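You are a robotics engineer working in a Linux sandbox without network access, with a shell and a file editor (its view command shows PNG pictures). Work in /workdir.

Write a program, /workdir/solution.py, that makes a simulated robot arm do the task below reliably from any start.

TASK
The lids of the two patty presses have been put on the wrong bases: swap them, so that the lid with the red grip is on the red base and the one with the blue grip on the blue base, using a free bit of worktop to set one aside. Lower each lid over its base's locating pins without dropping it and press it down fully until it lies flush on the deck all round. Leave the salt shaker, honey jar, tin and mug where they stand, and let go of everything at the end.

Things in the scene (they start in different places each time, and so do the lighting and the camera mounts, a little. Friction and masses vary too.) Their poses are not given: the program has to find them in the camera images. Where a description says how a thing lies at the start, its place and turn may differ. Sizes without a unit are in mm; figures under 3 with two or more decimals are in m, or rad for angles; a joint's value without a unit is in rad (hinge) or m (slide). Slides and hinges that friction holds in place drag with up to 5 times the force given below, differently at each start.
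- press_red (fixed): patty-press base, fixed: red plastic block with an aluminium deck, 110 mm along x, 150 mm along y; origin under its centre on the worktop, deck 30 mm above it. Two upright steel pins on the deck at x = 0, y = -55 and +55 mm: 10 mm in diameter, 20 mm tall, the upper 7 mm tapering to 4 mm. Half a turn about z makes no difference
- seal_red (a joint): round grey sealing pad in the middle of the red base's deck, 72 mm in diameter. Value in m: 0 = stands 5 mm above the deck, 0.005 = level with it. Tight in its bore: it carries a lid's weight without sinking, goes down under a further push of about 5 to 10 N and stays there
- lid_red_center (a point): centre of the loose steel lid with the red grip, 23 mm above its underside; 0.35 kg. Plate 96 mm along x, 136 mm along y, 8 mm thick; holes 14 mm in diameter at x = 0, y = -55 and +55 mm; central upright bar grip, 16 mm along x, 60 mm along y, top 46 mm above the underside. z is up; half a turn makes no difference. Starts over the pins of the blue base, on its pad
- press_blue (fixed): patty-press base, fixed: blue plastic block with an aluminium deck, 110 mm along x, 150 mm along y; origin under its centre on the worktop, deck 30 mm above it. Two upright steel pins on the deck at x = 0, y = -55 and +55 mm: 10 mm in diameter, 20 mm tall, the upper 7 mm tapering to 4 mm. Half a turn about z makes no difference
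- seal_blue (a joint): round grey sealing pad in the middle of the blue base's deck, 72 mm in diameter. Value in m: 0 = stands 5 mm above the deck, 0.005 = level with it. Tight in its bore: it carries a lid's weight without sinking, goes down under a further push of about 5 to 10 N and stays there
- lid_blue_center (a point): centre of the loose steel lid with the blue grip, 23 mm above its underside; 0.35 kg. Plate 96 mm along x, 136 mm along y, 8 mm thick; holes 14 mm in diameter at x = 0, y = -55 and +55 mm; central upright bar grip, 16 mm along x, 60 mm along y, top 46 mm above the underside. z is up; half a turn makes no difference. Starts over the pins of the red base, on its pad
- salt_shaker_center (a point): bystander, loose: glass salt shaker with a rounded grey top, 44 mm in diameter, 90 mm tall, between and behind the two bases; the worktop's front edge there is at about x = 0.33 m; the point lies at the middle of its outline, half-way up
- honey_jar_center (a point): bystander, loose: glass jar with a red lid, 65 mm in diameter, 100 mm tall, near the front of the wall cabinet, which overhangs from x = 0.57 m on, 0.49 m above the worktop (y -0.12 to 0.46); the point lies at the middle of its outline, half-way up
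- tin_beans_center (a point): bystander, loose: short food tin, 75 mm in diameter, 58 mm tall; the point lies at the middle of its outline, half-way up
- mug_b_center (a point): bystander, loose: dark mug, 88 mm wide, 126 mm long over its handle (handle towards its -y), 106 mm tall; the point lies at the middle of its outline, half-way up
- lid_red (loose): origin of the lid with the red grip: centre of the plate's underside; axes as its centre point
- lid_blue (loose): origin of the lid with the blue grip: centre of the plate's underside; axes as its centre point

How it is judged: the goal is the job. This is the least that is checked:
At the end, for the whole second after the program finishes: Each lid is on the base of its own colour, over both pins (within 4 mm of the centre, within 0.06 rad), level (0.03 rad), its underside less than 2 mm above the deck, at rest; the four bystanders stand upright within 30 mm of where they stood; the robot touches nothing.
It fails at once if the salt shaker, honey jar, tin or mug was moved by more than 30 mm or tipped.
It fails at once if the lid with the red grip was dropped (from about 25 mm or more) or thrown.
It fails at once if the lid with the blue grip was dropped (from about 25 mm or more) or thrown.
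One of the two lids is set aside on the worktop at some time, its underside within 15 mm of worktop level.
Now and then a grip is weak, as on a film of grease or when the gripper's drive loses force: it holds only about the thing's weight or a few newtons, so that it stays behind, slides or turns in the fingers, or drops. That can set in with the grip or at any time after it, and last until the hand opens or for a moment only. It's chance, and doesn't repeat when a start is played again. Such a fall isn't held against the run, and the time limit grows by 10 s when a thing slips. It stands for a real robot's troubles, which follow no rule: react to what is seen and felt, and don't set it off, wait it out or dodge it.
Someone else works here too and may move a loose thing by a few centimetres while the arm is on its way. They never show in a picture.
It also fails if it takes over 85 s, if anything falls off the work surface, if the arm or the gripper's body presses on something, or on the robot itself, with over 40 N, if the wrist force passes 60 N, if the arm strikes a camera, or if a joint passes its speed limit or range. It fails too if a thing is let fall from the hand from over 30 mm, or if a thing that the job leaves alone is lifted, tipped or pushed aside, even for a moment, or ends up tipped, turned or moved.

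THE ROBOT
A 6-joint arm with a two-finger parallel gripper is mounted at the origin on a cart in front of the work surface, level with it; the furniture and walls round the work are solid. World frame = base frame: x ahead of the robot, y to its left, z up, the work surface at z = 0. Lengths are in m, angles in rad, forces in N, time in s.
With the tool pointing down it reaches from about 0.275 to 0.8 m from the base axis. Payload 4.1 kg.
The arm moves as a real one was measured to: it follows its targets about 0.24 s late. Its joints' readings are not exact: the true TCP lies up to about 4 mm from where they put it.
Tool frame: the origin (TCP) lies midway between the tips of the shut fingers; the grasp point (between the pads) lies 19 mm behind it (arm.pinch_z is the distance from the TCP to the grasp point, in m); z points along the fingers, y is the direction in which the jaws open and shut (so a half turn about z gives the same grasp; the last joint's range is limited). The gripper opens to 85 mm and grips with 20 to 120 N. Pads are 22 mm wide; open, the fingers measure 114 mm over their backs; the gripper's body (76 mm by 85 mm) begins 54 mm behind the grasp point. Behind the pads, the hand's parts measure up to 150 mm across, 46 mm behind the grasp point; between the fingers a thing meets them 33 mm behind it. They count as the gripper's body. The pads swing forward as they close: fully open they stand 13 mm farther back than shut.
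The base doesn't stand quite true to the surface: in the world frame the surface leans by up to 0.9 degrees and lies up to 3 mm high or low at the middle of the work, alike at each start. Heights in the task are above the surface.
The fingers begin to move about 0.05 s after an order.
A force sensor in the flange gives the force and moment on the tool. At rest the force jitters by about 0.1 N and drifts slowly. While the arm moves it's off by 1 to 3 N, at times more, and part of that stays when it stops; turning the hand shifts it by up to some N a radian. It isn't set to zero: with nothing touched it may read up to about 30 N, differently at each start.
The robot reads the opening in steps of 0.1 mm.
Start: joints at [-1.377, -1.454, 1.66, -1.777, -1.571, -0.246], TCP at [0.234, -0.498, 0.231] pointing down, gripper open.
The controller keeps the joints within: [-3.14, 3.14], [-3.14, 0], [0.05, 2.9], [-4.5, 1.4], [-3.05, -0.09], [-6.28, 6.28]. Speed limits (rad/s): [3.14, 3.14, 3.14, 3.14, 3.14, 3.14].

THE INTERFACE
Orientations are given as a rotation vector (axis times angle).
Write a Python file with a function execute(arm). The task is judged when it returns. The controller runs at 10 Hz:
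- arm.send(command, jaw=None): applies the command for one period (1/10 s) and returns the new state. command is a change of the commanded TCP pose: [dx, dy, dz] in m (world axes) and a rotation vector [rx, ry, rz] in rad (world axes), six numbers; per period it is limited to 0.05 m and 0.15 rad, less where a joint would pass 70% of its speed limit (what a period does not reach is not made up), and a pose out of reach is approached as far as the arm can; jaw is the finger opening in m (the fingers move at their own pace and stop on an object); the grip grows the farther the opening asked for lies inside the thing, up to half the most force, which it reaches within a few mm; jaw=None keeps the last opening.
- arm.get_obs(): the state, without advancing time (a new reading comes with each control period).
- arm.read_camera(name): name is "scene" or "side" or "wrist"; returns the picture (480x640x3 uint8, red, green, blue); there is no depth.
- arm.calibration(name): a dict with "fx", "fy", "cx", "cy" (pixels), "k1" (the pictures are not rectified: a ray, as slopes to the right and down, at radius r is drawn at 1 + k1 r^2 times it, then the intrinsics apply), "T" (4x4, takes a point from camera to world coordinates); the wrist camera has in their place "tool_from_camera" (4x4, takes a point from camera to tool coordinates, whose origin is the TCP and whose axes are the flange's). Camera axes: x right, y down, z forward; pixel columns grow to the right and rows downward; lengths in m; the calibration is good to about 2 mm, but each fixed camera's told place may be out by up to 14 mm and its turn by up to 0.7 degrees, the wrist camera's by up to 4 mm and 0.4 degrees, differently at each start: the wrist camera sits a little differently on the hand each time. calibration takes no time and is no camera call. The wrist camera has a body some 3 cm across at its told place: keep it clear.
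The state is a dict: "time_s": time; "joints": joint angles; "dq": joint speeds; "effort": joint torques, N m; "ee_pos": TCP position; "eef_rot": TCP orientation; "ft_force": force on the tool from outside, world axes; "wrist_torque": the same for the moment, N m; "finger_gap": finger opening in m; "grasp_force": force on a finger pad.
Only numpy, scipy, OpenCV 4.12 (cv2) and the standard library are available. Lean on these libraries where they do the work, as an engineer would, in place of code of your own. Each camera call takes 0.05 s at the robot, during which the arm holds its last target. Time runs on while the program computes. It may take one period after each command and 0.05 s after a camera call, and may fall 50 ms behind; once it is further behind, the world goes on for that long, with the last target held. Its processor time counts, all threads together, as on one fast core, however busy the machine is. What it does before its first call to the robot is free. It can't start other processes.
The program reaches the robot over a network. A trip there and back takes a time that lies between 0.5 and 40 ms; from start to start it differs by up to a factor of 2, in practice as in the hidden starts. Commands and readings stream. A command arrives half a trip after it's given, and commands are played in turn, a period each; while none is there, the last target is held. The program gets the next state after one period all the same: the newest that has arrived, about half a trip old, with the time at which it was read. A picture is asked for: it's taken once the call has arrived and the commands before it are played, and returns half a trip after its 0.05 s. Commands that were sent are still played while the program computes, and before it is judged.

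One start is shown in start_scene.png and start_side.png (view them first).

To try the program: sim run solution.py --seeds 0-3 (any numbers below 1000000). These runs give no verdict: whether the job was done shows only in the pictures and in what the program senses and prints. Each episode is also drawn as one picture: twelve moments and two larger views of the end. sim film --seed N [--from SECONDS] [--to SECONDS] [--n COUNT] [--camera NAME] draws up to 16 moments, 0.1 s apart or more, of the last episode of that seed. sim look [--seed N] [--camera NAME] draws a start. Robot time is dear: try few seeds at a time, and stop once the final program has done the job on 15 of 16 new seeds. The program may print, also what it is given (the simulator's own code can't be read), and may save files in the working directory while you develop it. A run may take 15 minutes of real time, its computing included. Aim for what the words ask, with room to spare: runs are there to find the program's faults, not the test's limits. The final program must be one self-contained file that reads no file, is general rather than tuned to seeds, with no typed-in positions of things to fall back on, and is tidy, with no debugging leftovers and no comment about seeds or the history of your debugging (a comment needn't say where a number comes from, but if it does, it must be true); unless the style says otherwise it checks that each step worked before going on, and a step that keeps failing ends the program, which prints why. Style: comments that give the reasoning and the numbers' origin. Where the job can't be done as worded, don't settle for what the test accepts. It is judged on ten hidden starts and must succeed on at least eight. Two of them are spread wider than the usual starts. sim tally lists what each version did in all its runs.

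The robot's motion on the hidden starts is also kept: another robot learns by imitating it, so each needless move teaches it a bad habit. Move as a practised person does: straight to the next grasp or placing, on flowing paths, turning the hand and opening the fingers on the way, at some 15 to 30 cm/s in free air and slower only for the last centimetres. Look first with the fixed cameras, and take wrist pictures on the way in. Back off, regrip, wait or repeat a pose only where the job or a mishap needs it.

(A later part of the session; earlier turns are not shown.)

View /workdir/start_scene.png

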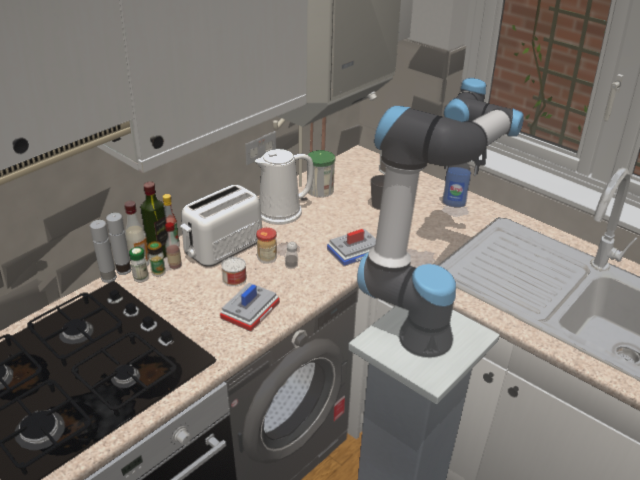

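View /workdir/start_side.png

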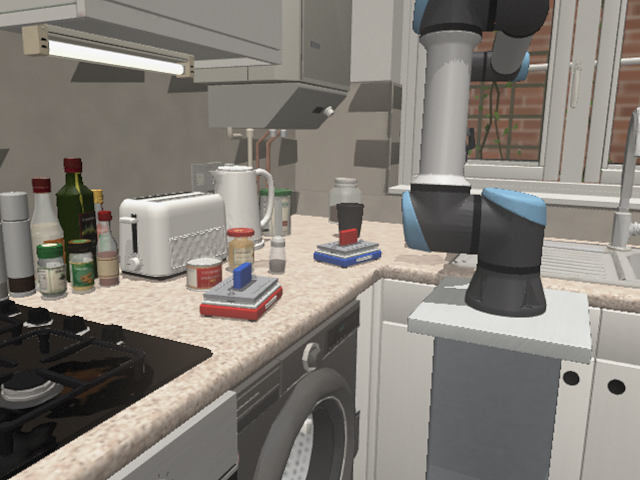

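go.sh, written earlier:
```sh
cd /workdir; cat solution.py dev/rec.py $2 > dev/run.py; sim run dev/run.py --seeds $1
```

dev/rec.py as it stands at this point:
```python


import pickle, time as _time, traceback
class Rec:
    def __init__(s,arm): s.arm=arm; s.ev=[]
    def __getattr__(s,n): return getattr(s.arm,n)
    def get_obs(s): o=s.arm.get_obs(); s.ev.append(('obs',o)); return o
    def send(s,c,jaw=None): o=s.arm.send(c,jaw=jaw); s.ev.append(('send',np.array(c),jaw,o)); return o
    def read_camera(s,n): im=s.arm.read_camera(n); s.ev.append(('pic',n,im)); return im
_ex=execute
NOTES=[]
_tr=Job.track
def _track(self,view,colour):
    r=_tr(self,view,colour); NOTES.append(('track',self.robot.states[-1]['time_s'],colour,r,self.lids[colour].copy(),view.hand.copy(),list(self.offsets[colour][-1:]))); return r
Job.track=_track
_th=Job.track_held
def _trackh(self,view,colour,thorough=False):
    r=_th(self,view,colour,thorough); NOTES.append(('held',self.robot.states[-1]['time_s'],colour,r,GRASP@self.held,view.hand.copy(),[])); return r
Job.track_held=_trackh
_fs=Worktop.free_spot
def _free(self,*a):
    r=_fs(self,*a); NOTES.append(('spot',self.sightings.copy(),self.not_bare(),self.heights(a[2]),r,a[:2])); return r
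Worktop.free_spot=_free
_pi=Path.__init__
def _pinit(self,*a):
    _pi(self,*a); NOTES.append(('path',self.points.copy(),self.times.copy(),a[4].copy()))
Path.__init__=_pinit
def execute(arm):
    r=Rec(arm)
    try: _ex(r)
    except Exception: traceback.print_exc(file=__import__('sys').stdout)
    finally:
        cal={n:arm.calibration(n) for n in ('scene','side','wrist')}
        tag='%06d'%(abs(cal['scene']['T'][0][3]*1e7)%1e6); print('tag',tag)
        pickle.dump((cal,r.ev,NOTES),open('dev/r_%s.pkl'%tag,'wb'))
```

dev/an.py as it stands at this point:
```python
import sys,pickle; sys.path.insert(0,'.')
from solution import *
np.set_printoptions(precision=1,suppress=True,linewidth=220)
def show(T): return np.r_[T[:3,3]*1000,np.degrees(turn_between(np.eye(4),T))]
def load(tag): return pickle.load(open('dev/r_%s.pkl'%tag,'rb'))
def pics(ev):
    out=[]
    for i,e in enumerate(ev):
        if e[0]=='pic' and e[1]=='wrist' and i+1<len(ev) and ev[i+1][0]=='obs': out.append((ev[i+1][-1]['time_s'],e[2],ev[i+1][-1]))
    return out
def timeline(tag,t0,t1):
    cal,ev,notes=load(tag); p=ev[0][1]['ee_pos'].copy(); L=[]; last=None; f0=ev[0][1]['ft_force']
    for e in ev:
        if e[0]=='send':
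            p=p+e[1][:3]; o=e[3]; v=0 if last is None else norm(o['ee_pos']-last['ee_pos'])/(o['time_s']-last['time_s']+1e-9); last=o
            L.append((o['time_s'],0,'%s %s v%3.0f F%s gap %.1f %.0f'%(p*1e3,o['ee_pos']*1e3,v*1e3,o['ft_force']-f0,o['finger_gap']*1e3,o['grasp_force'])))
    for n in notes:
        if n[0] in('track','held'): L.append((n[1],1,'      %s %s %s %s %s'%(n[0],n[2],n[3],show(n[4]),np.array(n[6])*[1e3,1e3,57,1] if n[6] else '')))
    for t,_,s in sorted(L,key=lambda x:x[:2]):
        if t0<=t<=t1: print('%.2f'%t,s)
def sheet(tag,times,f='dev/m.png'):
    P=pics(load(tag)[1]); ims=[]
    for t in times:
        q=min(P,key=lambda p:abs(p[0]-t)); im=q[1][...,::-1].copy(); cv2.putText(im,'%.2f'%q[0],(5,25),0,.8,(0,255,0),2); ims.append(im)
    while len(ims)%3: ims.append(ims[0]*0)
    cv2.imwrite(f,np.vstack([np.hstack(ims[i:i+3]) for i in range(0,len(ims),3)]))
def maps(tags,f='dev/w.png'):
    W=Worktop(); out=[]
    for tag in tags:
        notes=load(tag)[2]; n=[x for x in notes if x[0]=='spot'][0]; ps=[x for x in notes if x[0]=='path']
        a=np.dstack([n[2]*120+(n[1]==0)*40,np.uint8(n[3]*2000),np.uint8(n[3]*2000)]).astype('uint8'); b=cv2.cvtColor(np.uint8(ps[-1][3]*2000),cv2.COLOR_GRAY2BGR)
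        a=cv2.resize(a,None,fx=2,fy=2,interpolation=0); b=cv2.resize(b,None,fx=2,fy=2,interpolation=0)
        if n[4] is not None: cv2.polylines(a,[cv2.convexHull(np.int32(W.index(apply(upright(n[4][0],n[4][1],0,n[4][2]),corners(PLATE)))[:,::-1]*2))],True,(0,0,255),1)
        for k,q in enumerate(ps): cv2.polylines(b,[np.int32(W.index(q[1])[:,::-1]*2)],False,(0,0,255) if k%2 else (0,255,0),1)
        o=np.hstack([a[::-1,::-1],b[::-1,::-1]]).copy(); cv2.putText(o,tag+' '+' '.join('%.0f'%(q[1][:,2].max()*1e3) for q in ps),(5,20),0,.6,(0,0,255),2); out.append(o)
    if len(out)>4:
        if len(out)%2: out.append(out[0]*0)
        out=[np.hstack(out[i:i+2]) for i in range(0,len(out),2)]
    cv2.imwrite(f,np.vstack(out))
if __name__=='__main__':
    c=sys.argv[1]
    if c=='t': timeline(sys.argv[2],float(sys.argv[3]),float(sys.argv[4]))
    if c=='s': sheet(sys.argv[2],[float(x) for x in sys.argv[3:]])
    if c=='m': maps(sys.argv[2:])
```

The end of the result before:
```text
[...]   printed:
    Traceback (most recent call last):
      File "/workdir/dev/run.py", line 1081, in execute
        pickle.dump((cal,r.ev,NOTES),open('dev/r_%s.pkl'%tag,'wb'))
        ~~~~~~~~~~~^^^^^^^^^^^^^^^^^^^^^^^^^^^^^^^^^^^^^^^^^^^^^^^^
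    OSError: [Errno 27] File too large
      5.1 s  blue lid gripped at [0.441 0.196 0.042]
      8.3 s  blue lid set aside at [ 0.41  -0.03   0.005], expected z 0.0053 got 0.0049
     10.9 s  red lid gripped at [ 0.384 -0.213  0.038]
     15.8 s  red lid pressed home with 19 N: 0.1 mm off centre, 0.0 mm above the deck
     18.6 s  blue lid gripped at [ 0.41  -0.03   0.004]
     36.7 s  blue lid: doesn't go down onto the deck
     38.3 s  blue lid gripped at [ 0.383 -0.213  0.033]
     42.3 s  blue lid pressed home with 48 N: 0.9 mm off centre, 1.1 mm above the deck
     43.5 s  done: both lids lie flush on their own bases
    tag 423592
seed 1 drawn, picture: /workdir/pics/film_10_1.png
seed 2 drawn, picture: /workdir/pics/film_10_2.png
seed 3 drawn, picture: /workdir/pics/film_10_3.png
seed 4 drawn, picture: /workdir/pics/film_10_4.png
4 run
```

```bash
cd /workdir; rm -f dev/r_423592.pkl; python3 - <<'E'
s=open('dev/rec.py').read()
s=s.replace('''class Rec:
    def __init__(s,arm): s.arm=arm; s.ev=[]''','''class Sink:
    f=None
    def __init__(s,k): s.k=k
    def append(s,x):
        if x[0]=='pic': x=(x[0],x[1],cv2.imencode('.jpg',x[2][...,::-1],[cv2.IMWRITE_JPEG_QUALITY,97,cv2.IMWRITE_JPEG_SAMPLING_FACTOR,cv2.IMWRITE_JPEG_SAMPLING_FACTOR_444])[1])
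        pickle.dump((s.k,x),Sink.f); Sink.f.flush()
class Rec:
    def __init__(s,arm): s.arm=arm; s.ev=Sink('ev')''').replace("NOTES=[]","NOTES=Sink('note')")
s=s[:s.index('def execute(arm):')]+'''def execute(arm):
    cal={n:arm.calibration(n) for n in ('scene','side','wrist')}
    tag='%06d'%(abs(cal['scene']['T'][0][3]*1e7)%1e6); print('tag',tag)
    Sink.f=open('dev/r_%s.pkl'%tag,'wb'); pickle.dump(('cal',cal),Sink.f)
    try: _ex(Rec(arm))
    except Exception: traceback.print_exc(file=__import__('sys').stdout)
'''
open('dev/rec.py','w').write(s)
s=open('dev/an.py').read()
s=s.replace("def load(tag): return pickle.load(open('dev/r_%s.pkl'%tag,'rb'))",'''def load(tag):
    f=open('dev/r_%s.pkl'%tag,'rb'); d={'cal':[],'ev':[],'note':[]}
    while True:
        try: k,x=pickle.load(f)
        except Exception: break
        if k=='ev' and x[0]=='pic': x=(x[0],x[1],cv2.imdecode(x[2],1)[...,::-1].copy())
        d[k].append(x)
    return d['cal'][0],d['ev'],d['note']''')
open('dev/an.py','w').write(s)
E
rm dev/r_*.pkl
cat > dev/short.py <<'E'
_st=Robot.step
def _step(self,T=None):
    if self.states[-1]['time_s']>18: raise Failure('dev time cap')
    _st(self,T)
Robot.step=_step
E
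bash dev/go.sh 1 dev/short.py; bash dev/go.sh 3 dev/short.py
```

View /workdir/pics/film_10_3.png

```text
seed 1: ran (19.39 s, 0.48 s of it while the program computed)
  peaks (forces smoothed over 0.04 s; joint_speed as a share of its limit): {'wrist_N': 35.7, 'joint_speed': 0.37}
  printed:
    tag 335334
      5.3 s  red lid gripped at [0.508 0.218 0.042]
      8.4 s  red lid set aside at [ 0.46  -0.     0.006], expected z 0.0055 got 0.0055
     11.2 s  blue lid gripped at [ 0.487 -0.187  0.038]
    stopped: dev time cap
seed 1 drawn, picture: /workdir/pics/film_11_1.png
1 run
seed 3: stopped at 7.52 s: the force at the wrist passed 60 N (7.52 s, 0.37 s of it while the program computed)
  peaks (forces smoothed over 0.04 s; joint_speed as a share of its limit): {'wrist_N': 63.46, 'joint_speed': 0.38}
  printed:
    tag 481483
      5.5 s  red lid gripped at [0.477 0.282 0.043]
seed 3 drawn, picture: /workdir/pics/film_12_3.png
1 run
```

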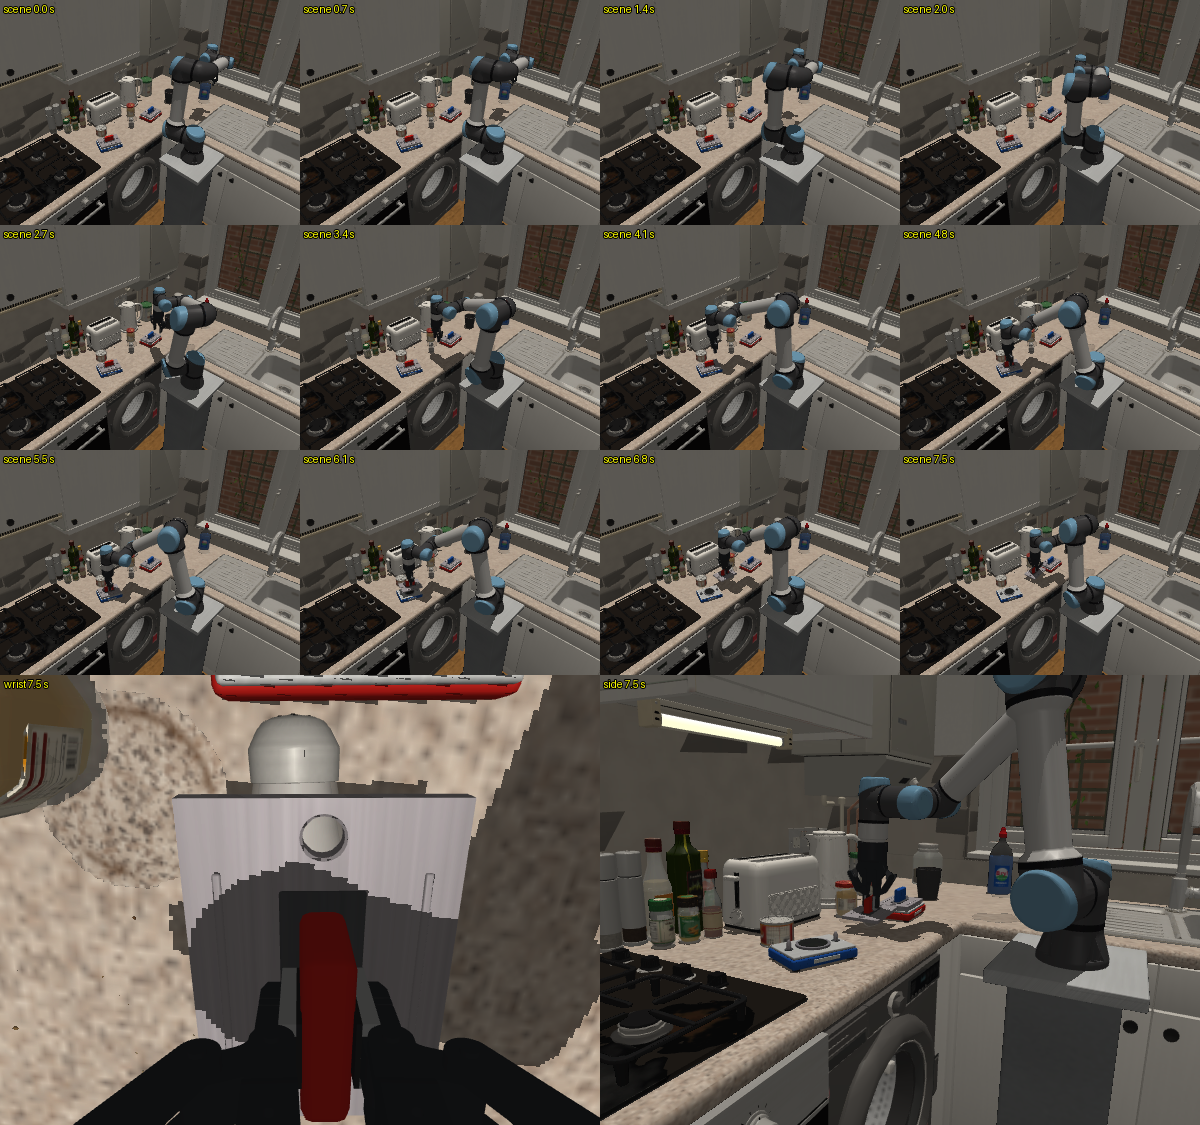

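```bash
cd /workdir; python3 dev/an.py m 481483 335334; python3 dev/an.py t 335334 13 16; cat > dev/t9.py <<'E'
from an import *
def views(tag):
    cal,ev,notes=load(tag); first=[e for e in ev if e[0]=='pic'][0][2]; M=true_mount(first,cal['wrist'],.0854); out=[]; last=ev[0][1]
    for i,e in enumerate(ev):
        if e[0]=='pic' and e[1]=='wrist' and i+1<len(ev):
            b=ev[i+1][-1] if ev[i+1][0]=='obs' else last
            H=blend(pose(last['ee_pos'],last['eef_rot']),pose(b['ee_pos'],b['eef_rot']),1-.055/max(b['time_s']-last['time_s'],.05))
            v=View(e[2],cal['wrist'],H@M,H,b['finger_gap']); v.t=b['time_s']; v.gap=b['finger_gap']; out.append(v)
        elif e[0]!='pic': last=e[-1]
    return out
if __name__=='__main__':
  rows=[]
  for v in views(sys.argv[1]):
    if float(sys.argv[2])<v.t<float(sys.argv[3]):
        b=cv2.blur(v.image,(9,9)).astype('f')+4
        f=lambda i,j:(lambda w:cv2.applyColorMap(np.clip((w-np.median(w[20:260,80:360])+.08)*1600,0,255).astype('uint8'),cv2.COLORMAP_JET))((b[...,i]-b[...,j])/(b[...,i]+b[...,j]))
        rows.append(cv2.resize(np.hstack([v.image[...,::-1],f(0,2),f(1,2)]),None,fx=.75,fy=.75))
  cv2.imwrite('dev/m.png',np.vstack(rows))
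E
python3 dev/t9.py 481483 2.2 3.9
```

View /workdir/dev/m.png

View /workdir/dev/w.png

```text
13.02 [463.9 136.9 113.4] [444.5  69.8 113.4] v227 F[-2.1 -1.5 -3.3] gap 15.2 60
13.10       held blue True [ 0.2 -0.1 -1.   0.2 -0.4  0. ] 
13.20 [479.3 167.9 111.2] [457.  111.9 113.5] v240 F[-1.5  0.1 -2.4] gap 15.2 60
13.30 [492.3 190.2 107.4] [464.6 131.6 113.1] v211 F[-1.4  0.  -3.1] gap 15.2 60
13.40 [506.6 211.7  99.3] [475.2 153.6 111.7] v245 F[-1.6 -1.5 -3.5] gap 15.2 60
13.48       held blue True [ 0.2 -0.1 -1.1  0.2 -0.4  0.1] 
13.58 [510.1 216.9  83.9] [495.6 190.9 104.6] v235 F[-2.   0.3 -3.2] gap 15.2 60
13.68 [510.1 217.   74. ] [502.4 203.   98.4] v151 F[-0.7 -0.1 -3.2] gap 15.2 60
13.78 [510.  217.1  64.6] [506.3 210.2  89.1] v124 F[-1.4 -0.4 -3.4] gap 15.2 60
13.86       held blue True [ 0.1 -0.1 -1.1  0.  -0.4  0.1] 
13.96 [510.  217.2  58.4] [508.9 215.3  73.3] v 96 F[-1.7  0.4 -3.2] gap 15.2 60
14.06 [510.  217.2  55.1] [509.5 216.3  67.1] v 63 F[-1.2 -0.1 -3.2] gap 15.2 60
14.16 [510.  217.2  54. ] [509.6 216.8  61.9] v 53 F[-1.2  0.1 -2.7] gap 15.2 60
14.26 [510.  217.2  54. ] [509.7 217.   58. ] v 39 F[-1.5 -0.7 -2.9] gap 15.2 60
14.34       held blue True [ 0.1 -0.2 -1.3 -0.3 -0.2  0.1] 
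14.44 [510.  217.2  52.8] [510.1 217.2  55.2] v 15 F[-4.5 -0.4  6.7] gap 15.2 62
14.54 [510.  217.2  51.6] [510.3 217.2  54.8] v  5 F[-4.2 -0.2  8.6] gap 15.2 62
14.64 [509.9 217.2  50.7] [510.3 217.2  53.9] v  9 F[-4.2 -0.1  9.1] gap 15.2 62
14.74 [509.9 217.2  50.7] [510.3 217.3  52.9] v 10 F[-3.8 -0.6  9.1] gap 15.2 62
14.84 [509.9 217.2  50.7] [510.3 217.3  52.1] v  8 F[-3.4 -0.1  8.8] gap 15.2 62
14.94 [509.8 217.2  50.7] [510.3 217.3  51.7] v  4 F[-3.7  0.1  8.4] gap 15.2 62
15.04 [509.8 217.2  50.5] [510.3 217.3  51.5] v  2 F[-3.1 -0.1  8.4] gap 15.2 62
15.14 [509.8 217.2  50.3] [510.3 217.3  51.3] v  1 F[-3.1 -0.4  8.5] gap 15.2 62
15.24 [509.7 217.2  50.1] [510.2 217.3  51.2] v  2 F[-2.8 -0.   8.3] gap 15.2 62
15.34 [509.7 217.2  50. ] [510.2 217.3  51. ] v  2 F[-2.6 -0.2  8. ] gap 15.2 62
15.44 [509.7 217.2  49.8] [510.2 217.3  50.9] v  2 F[-2.4 -0.3  8.6] gap 15.2 62
15.54 [509.7 217.2  49.7] [510.2 217.3  50.7] v  2 F[-2.4 -0.3  8.2] gap 15.2 62
15.64 [509.7 217.2  49.5] [510.2 217.3  50.5] v  2 F[-2.7 -0.2  8.3] gap 15.2 62
15.74 [509.7 217.2  49.3] [510.2 217.3  50.5] v  1 F[-3.6  0.2 10.2] gap 15.2 62
15.84 [509.6 217.2  49.3] [510.2 217.3  50.4] v  1 F[-4.6  0.  12. ] gap 15.2 62
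15.94 [509.6 217.2  49.2] [510.2 217.3  50.3] v  1 F[-5.2  0.1 13.6] gap 15.2 63
```

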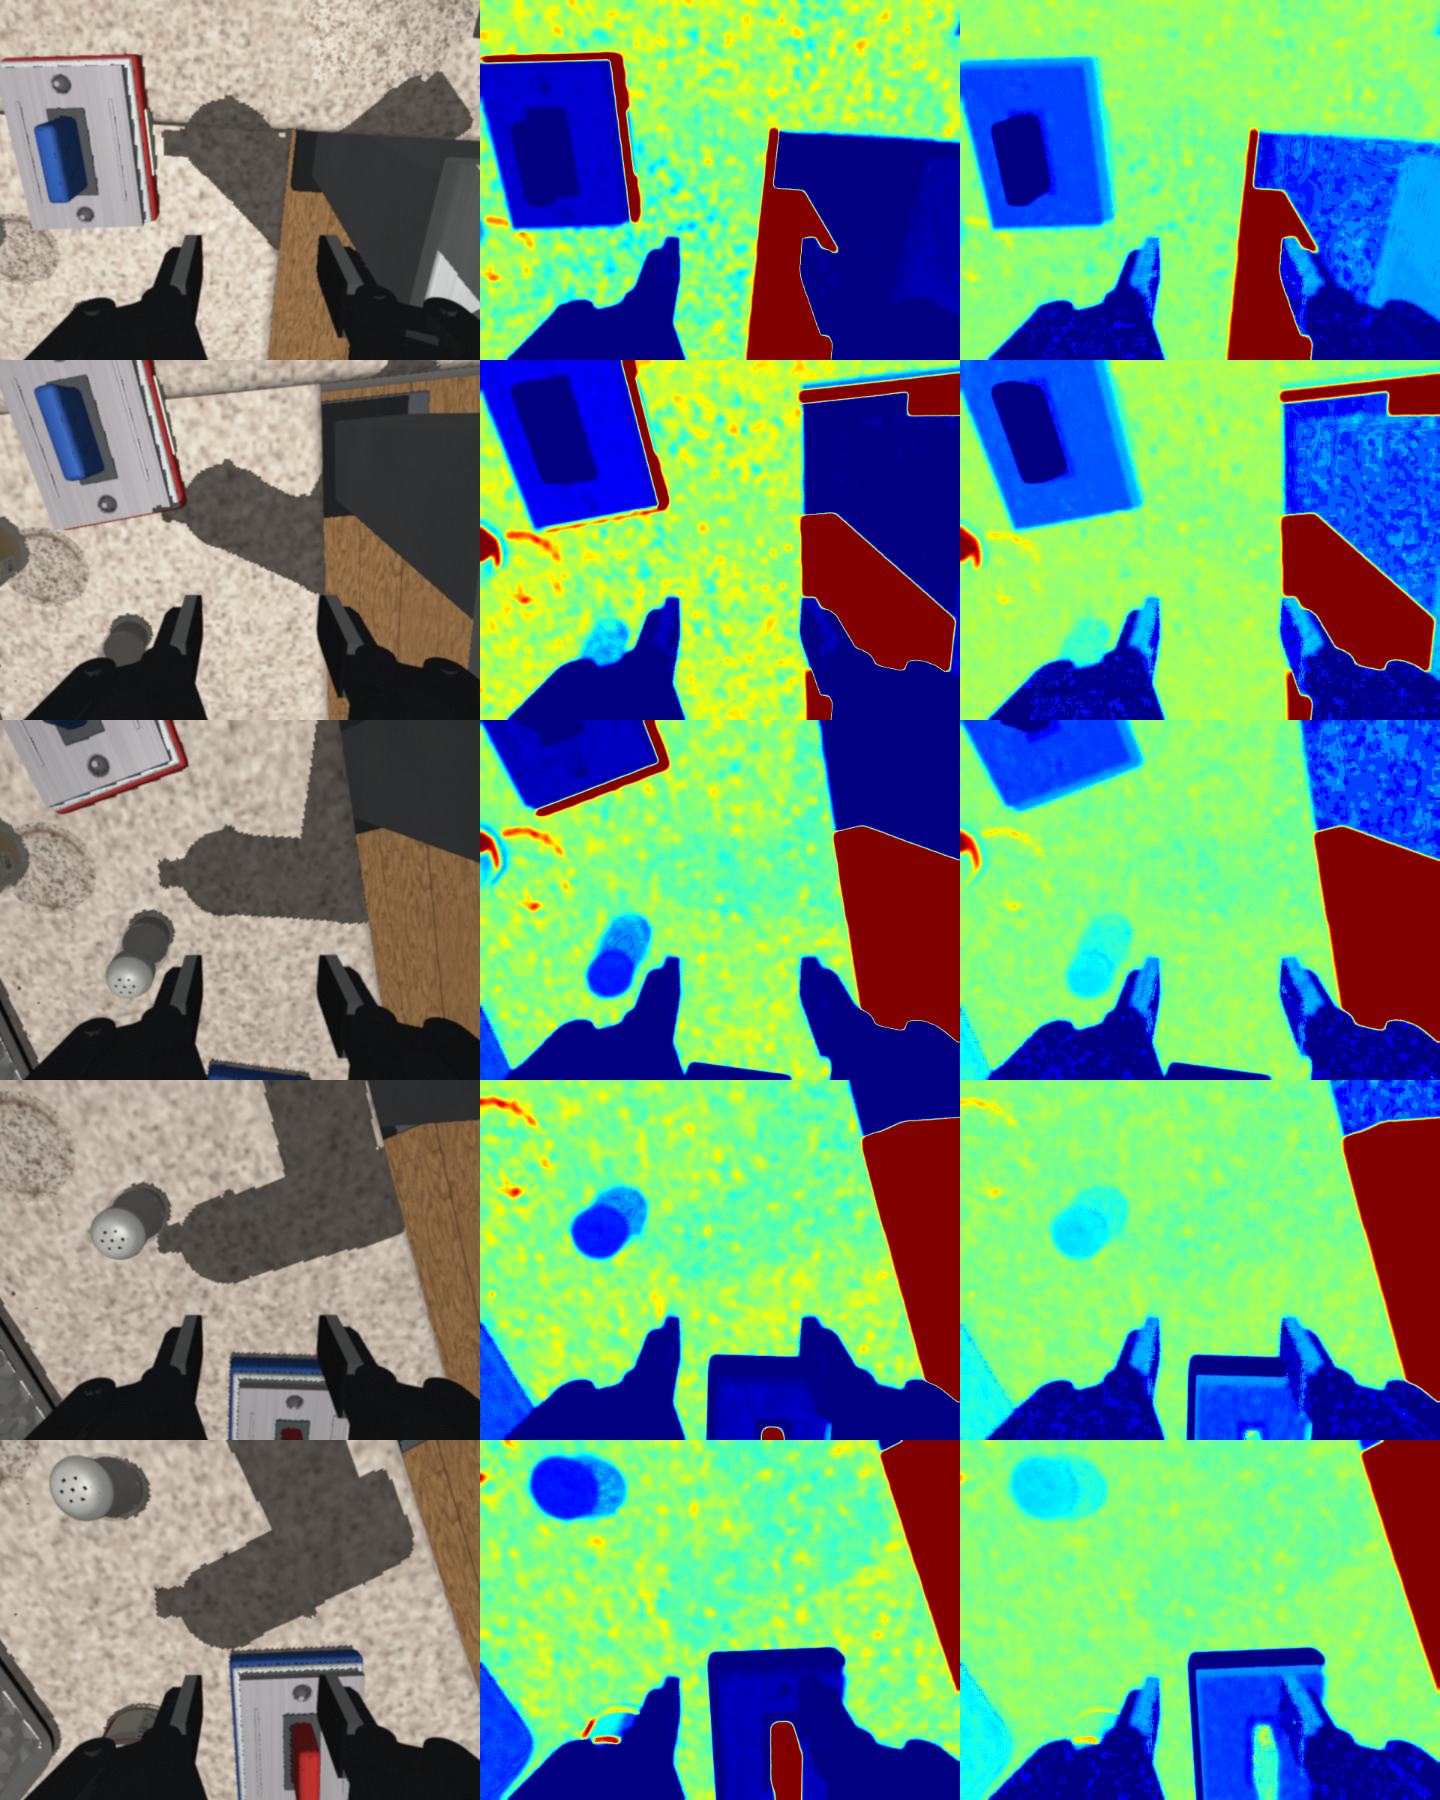

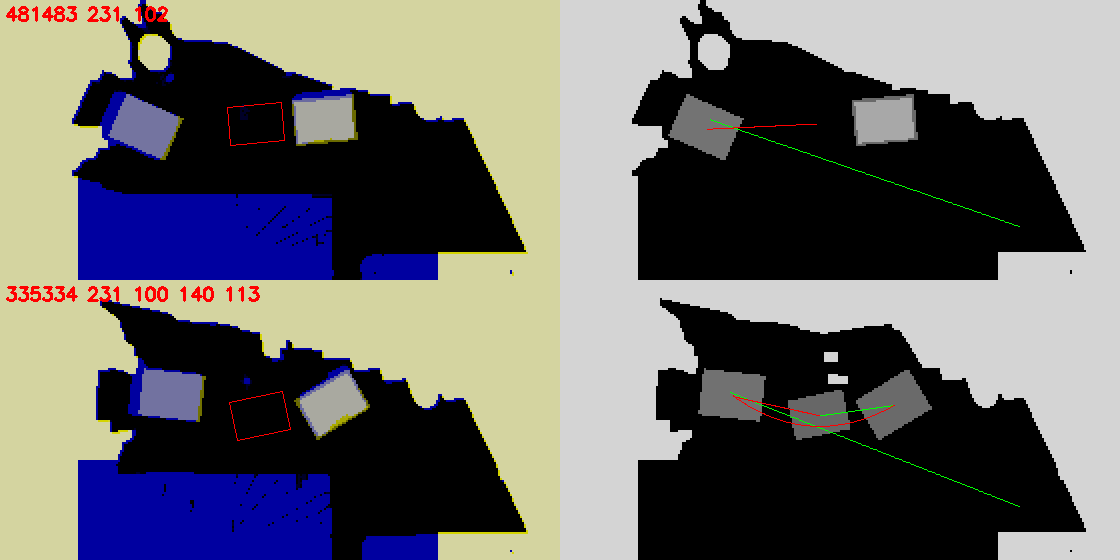

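```bash
cd /workdir; python3 dev/an.py t 335334 15.9 18; cat > dev/survey.py <<'E'
def _run(self):
    self.find_presses()
    near, far = sorted(self.lids, key=lambda c: norm(self.lids[c][:2, 3] - self.robot.hand[:2, 3]))
    print({c:T[:2,3].round(3) for c,T in self.lids.items()})
    self.approach(far)
    print({c:T[:2,3].round(3) for c,T in self.lids.items()})
    self.worktop.free_spot(self.lids[far], self.bases[far], self.known_things(but=far))
Job.run=_run
E
bash dev/go.sh 5,9,10,11,12,22,25 dev/survey.py | grep -v drawn
```

```text
15.94 [509.6 217.2  49.2] [510.2 217.3  50.3] v  1 F[-5.2  0.1 13.6] gap 15.2 63
16.04 [509.5 217.2  49.1] [510.2 217.3  50.3] v  0 F[-6.   0.2 14.4] gap 15.2 63
16.14 [509.5 217.2  49. ] [510.2 217.3  50.3] v  0 F[-6.1  0.1 15.2] gap 15.2 63
16.23       held blue True [ 0.  -0.4 -0.3 -0.5  0.2  0.1] 
16.32 [509.4 217.2  48.9] [510.2 217.4  50.2] v  0 F[-6.2  0.  17. ] gap 15.2 63
16.43 [509.4 217.2  48.8] [510.2 217.4  50.2] v  0 F[-6.6 -0.3 17.9] gap 15.2 63
16.52 [509.3 217.2  48.7] [510.2 217.4  50.2] v  0 F[-6.9 -0.2 18.5] gap 15.2 63
16.62 [509.2 217.2  48.6] [510.2 217.4  50.2] v  0 F[-7.  -0.2 19.6] gap 15.2 64
16.73 [509.2 217.2  48.5] [510.2 217.4  50.1] v  0 F[-7.5 -0.2 20.9] gap 15.2 64
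16.80       held blue True [-0.  -0.4 -0.2 -0.4  0.4  0.1] 
16.90 [509.1 217.2  48.3] [510.2 217.4  50.1] v  0 F[-7.5 -0.4 22.6] gap 15.2 64
17.00 [509.  217.2  48.3] [510.2 217.4  50.1] v  0 F[-8.  -0.5 24. ] gap 15.2 64
17.10 [508.9 217.2  48.2] [510.2 217.4  50.1] v  0 F[-7.8 -0.4 24.4] gap 15.2 64
17.20 [508.9 217.2  48.1] [510.1 217.4  50.1] v  0 F[-7.4 -0.6 25.2] gap 15.2 64
17.30 [508.8 217.1  48. ] [510.1 217.4  50. ] v  0 F[-7.7 -0.3 26.2] gap 15.2 65
17.38       held blue True [-0.  -0.4 -0.1 -0.4  0.5  0.1] 
17.48 [508.7 217.1  47.8] [510.1 217.4  50. ] v  0 F[-7.4 -0.5 28.2] gap 15.2 65
17.58 [508.6 217.1  47.8] [510.1 217.4  50. ] v  0 F[-7.2 -0.7 29.2] gap 15.2 65
17.68 [508.6 217.1  47.7] [510.1 217.4  50. ] v  0 F[-7.4 -0.6 29.5] gap 15.2 65
17.78 [508.5 217.1  47.6] [510.1 217.4  50. ] v  0 F[-6.7 -0.3 30.3] gap 15.2 65
17.88 [508.4 217.1  47.5] [510.1 217.4  50. ] v  0 F[-6.6 -0.6 31.6] gap 15.2 65
17.97       held blue True [-0.1 -0.4  0.  -0.4  0.6  0.2] 
seed 5: ran (6.0 s, 0.33 s of it while the program computed)
  peaks (forces smoothed over 0.04 s; joint_speed as a share of its limit): {'wrist_N': 1.14, 'joint_speed': 0.38}
  printed:
    tag 424194
    {'red': array([0.497, 0.211]), 'blue': array([ 0.497, -0.226])}
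    {'red': array([0.475, 0.219]), 'blue': array([ 0.475, -0.218])}
seed 9: ran (5.86 s, 0.29 s of it while the program computed)
  peaks (forces smoothed over 0.04 s; joint_speed as a share of its limit): {'wrist_N': 1.22, 'joint_speed': 0.25}
  printed:
    tag 615062
    {'red': array([0.489, 0.24 ]), 'blue': array([ 0.348, -0.241])}
    {'red': array([0.485, 0.233]), 'blue': array([ 0.353, -0.305])}
seed 10: ran (5.91 s, 0.34 s of it while the program computed)
  peaks (forces smoothed over 0.04 s; joint_speed as a share of its limit): {'wrist_N': 1.16, 'joint_speed': 0.39}
  printed:
    tag 664204
    {'red': array([ 0.41 , -0.354]), 'blue': array([0.462, 0.214])}
    {'red': array([ 0.41 , -0.376]), 'blue': array([0.451, 0.219])}
seed 11: ran (5.92 s, 0.35 s of it while the program computed)
  peaks (forces smoothed over 0.04 s; joint_speed as a share of its limit): {'wrist_N': 1.23, 'joint_speed': 0.39}
  printed:
    tag 671507
    {'red': array([ 0.428, -0.096]), 'blue': array([0.455, 0.189])}
    {'red': array([ 0.429, -0.088]), 'blue': array([0.455, 0.194])}
seed 12: ran (6.27 s, 0.35 s of it while the program computed)
  peaks (forces smoothed over 0.04 s; joint_speed as a share of its limit): {'wrist_N': 1.15, 'joint_speed': 0.38}
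  printed:
    tag 382344
    {'red': array([0.482, 0.262]), 'blue': array([ 0.419, -0.389])}
    {'red': array([0.465, 0.279]), 'blue': array([ 0.389, -0.348])}
seed 22: ran (5.43 s, 0.39 s of it while the program computed)
  peaks (forces smoothed over 0.04 s; joint_speed as a share of its limit): {'wrist_N': 1.2, 'joint_speed': 0.3}
  printed:
    tag 767406
    {'red': array([0.46 , 0.094]), 'blue': array([ 0.472, -0.114])}
    {'red': array([0.482, 0.087]), 'blue': array([ 0.498, -0.126])}
seed 25: ran (5.39 s, 0.38 s of it while the program computed)
  peaks (forces smoothed over 0.04 s; joint_speed as a share of its limit): {'wrist_N': 1.28, 'joint_speed': 0.36}
  printed:
    tag 644145
    {'red': array([ 0.325, -0.329]), 'blue': array([0.459, 0.094])}
    {'red': array([ 0.329, -0.309]), 'blue': array([0.479, 0.111])}
7 run
```

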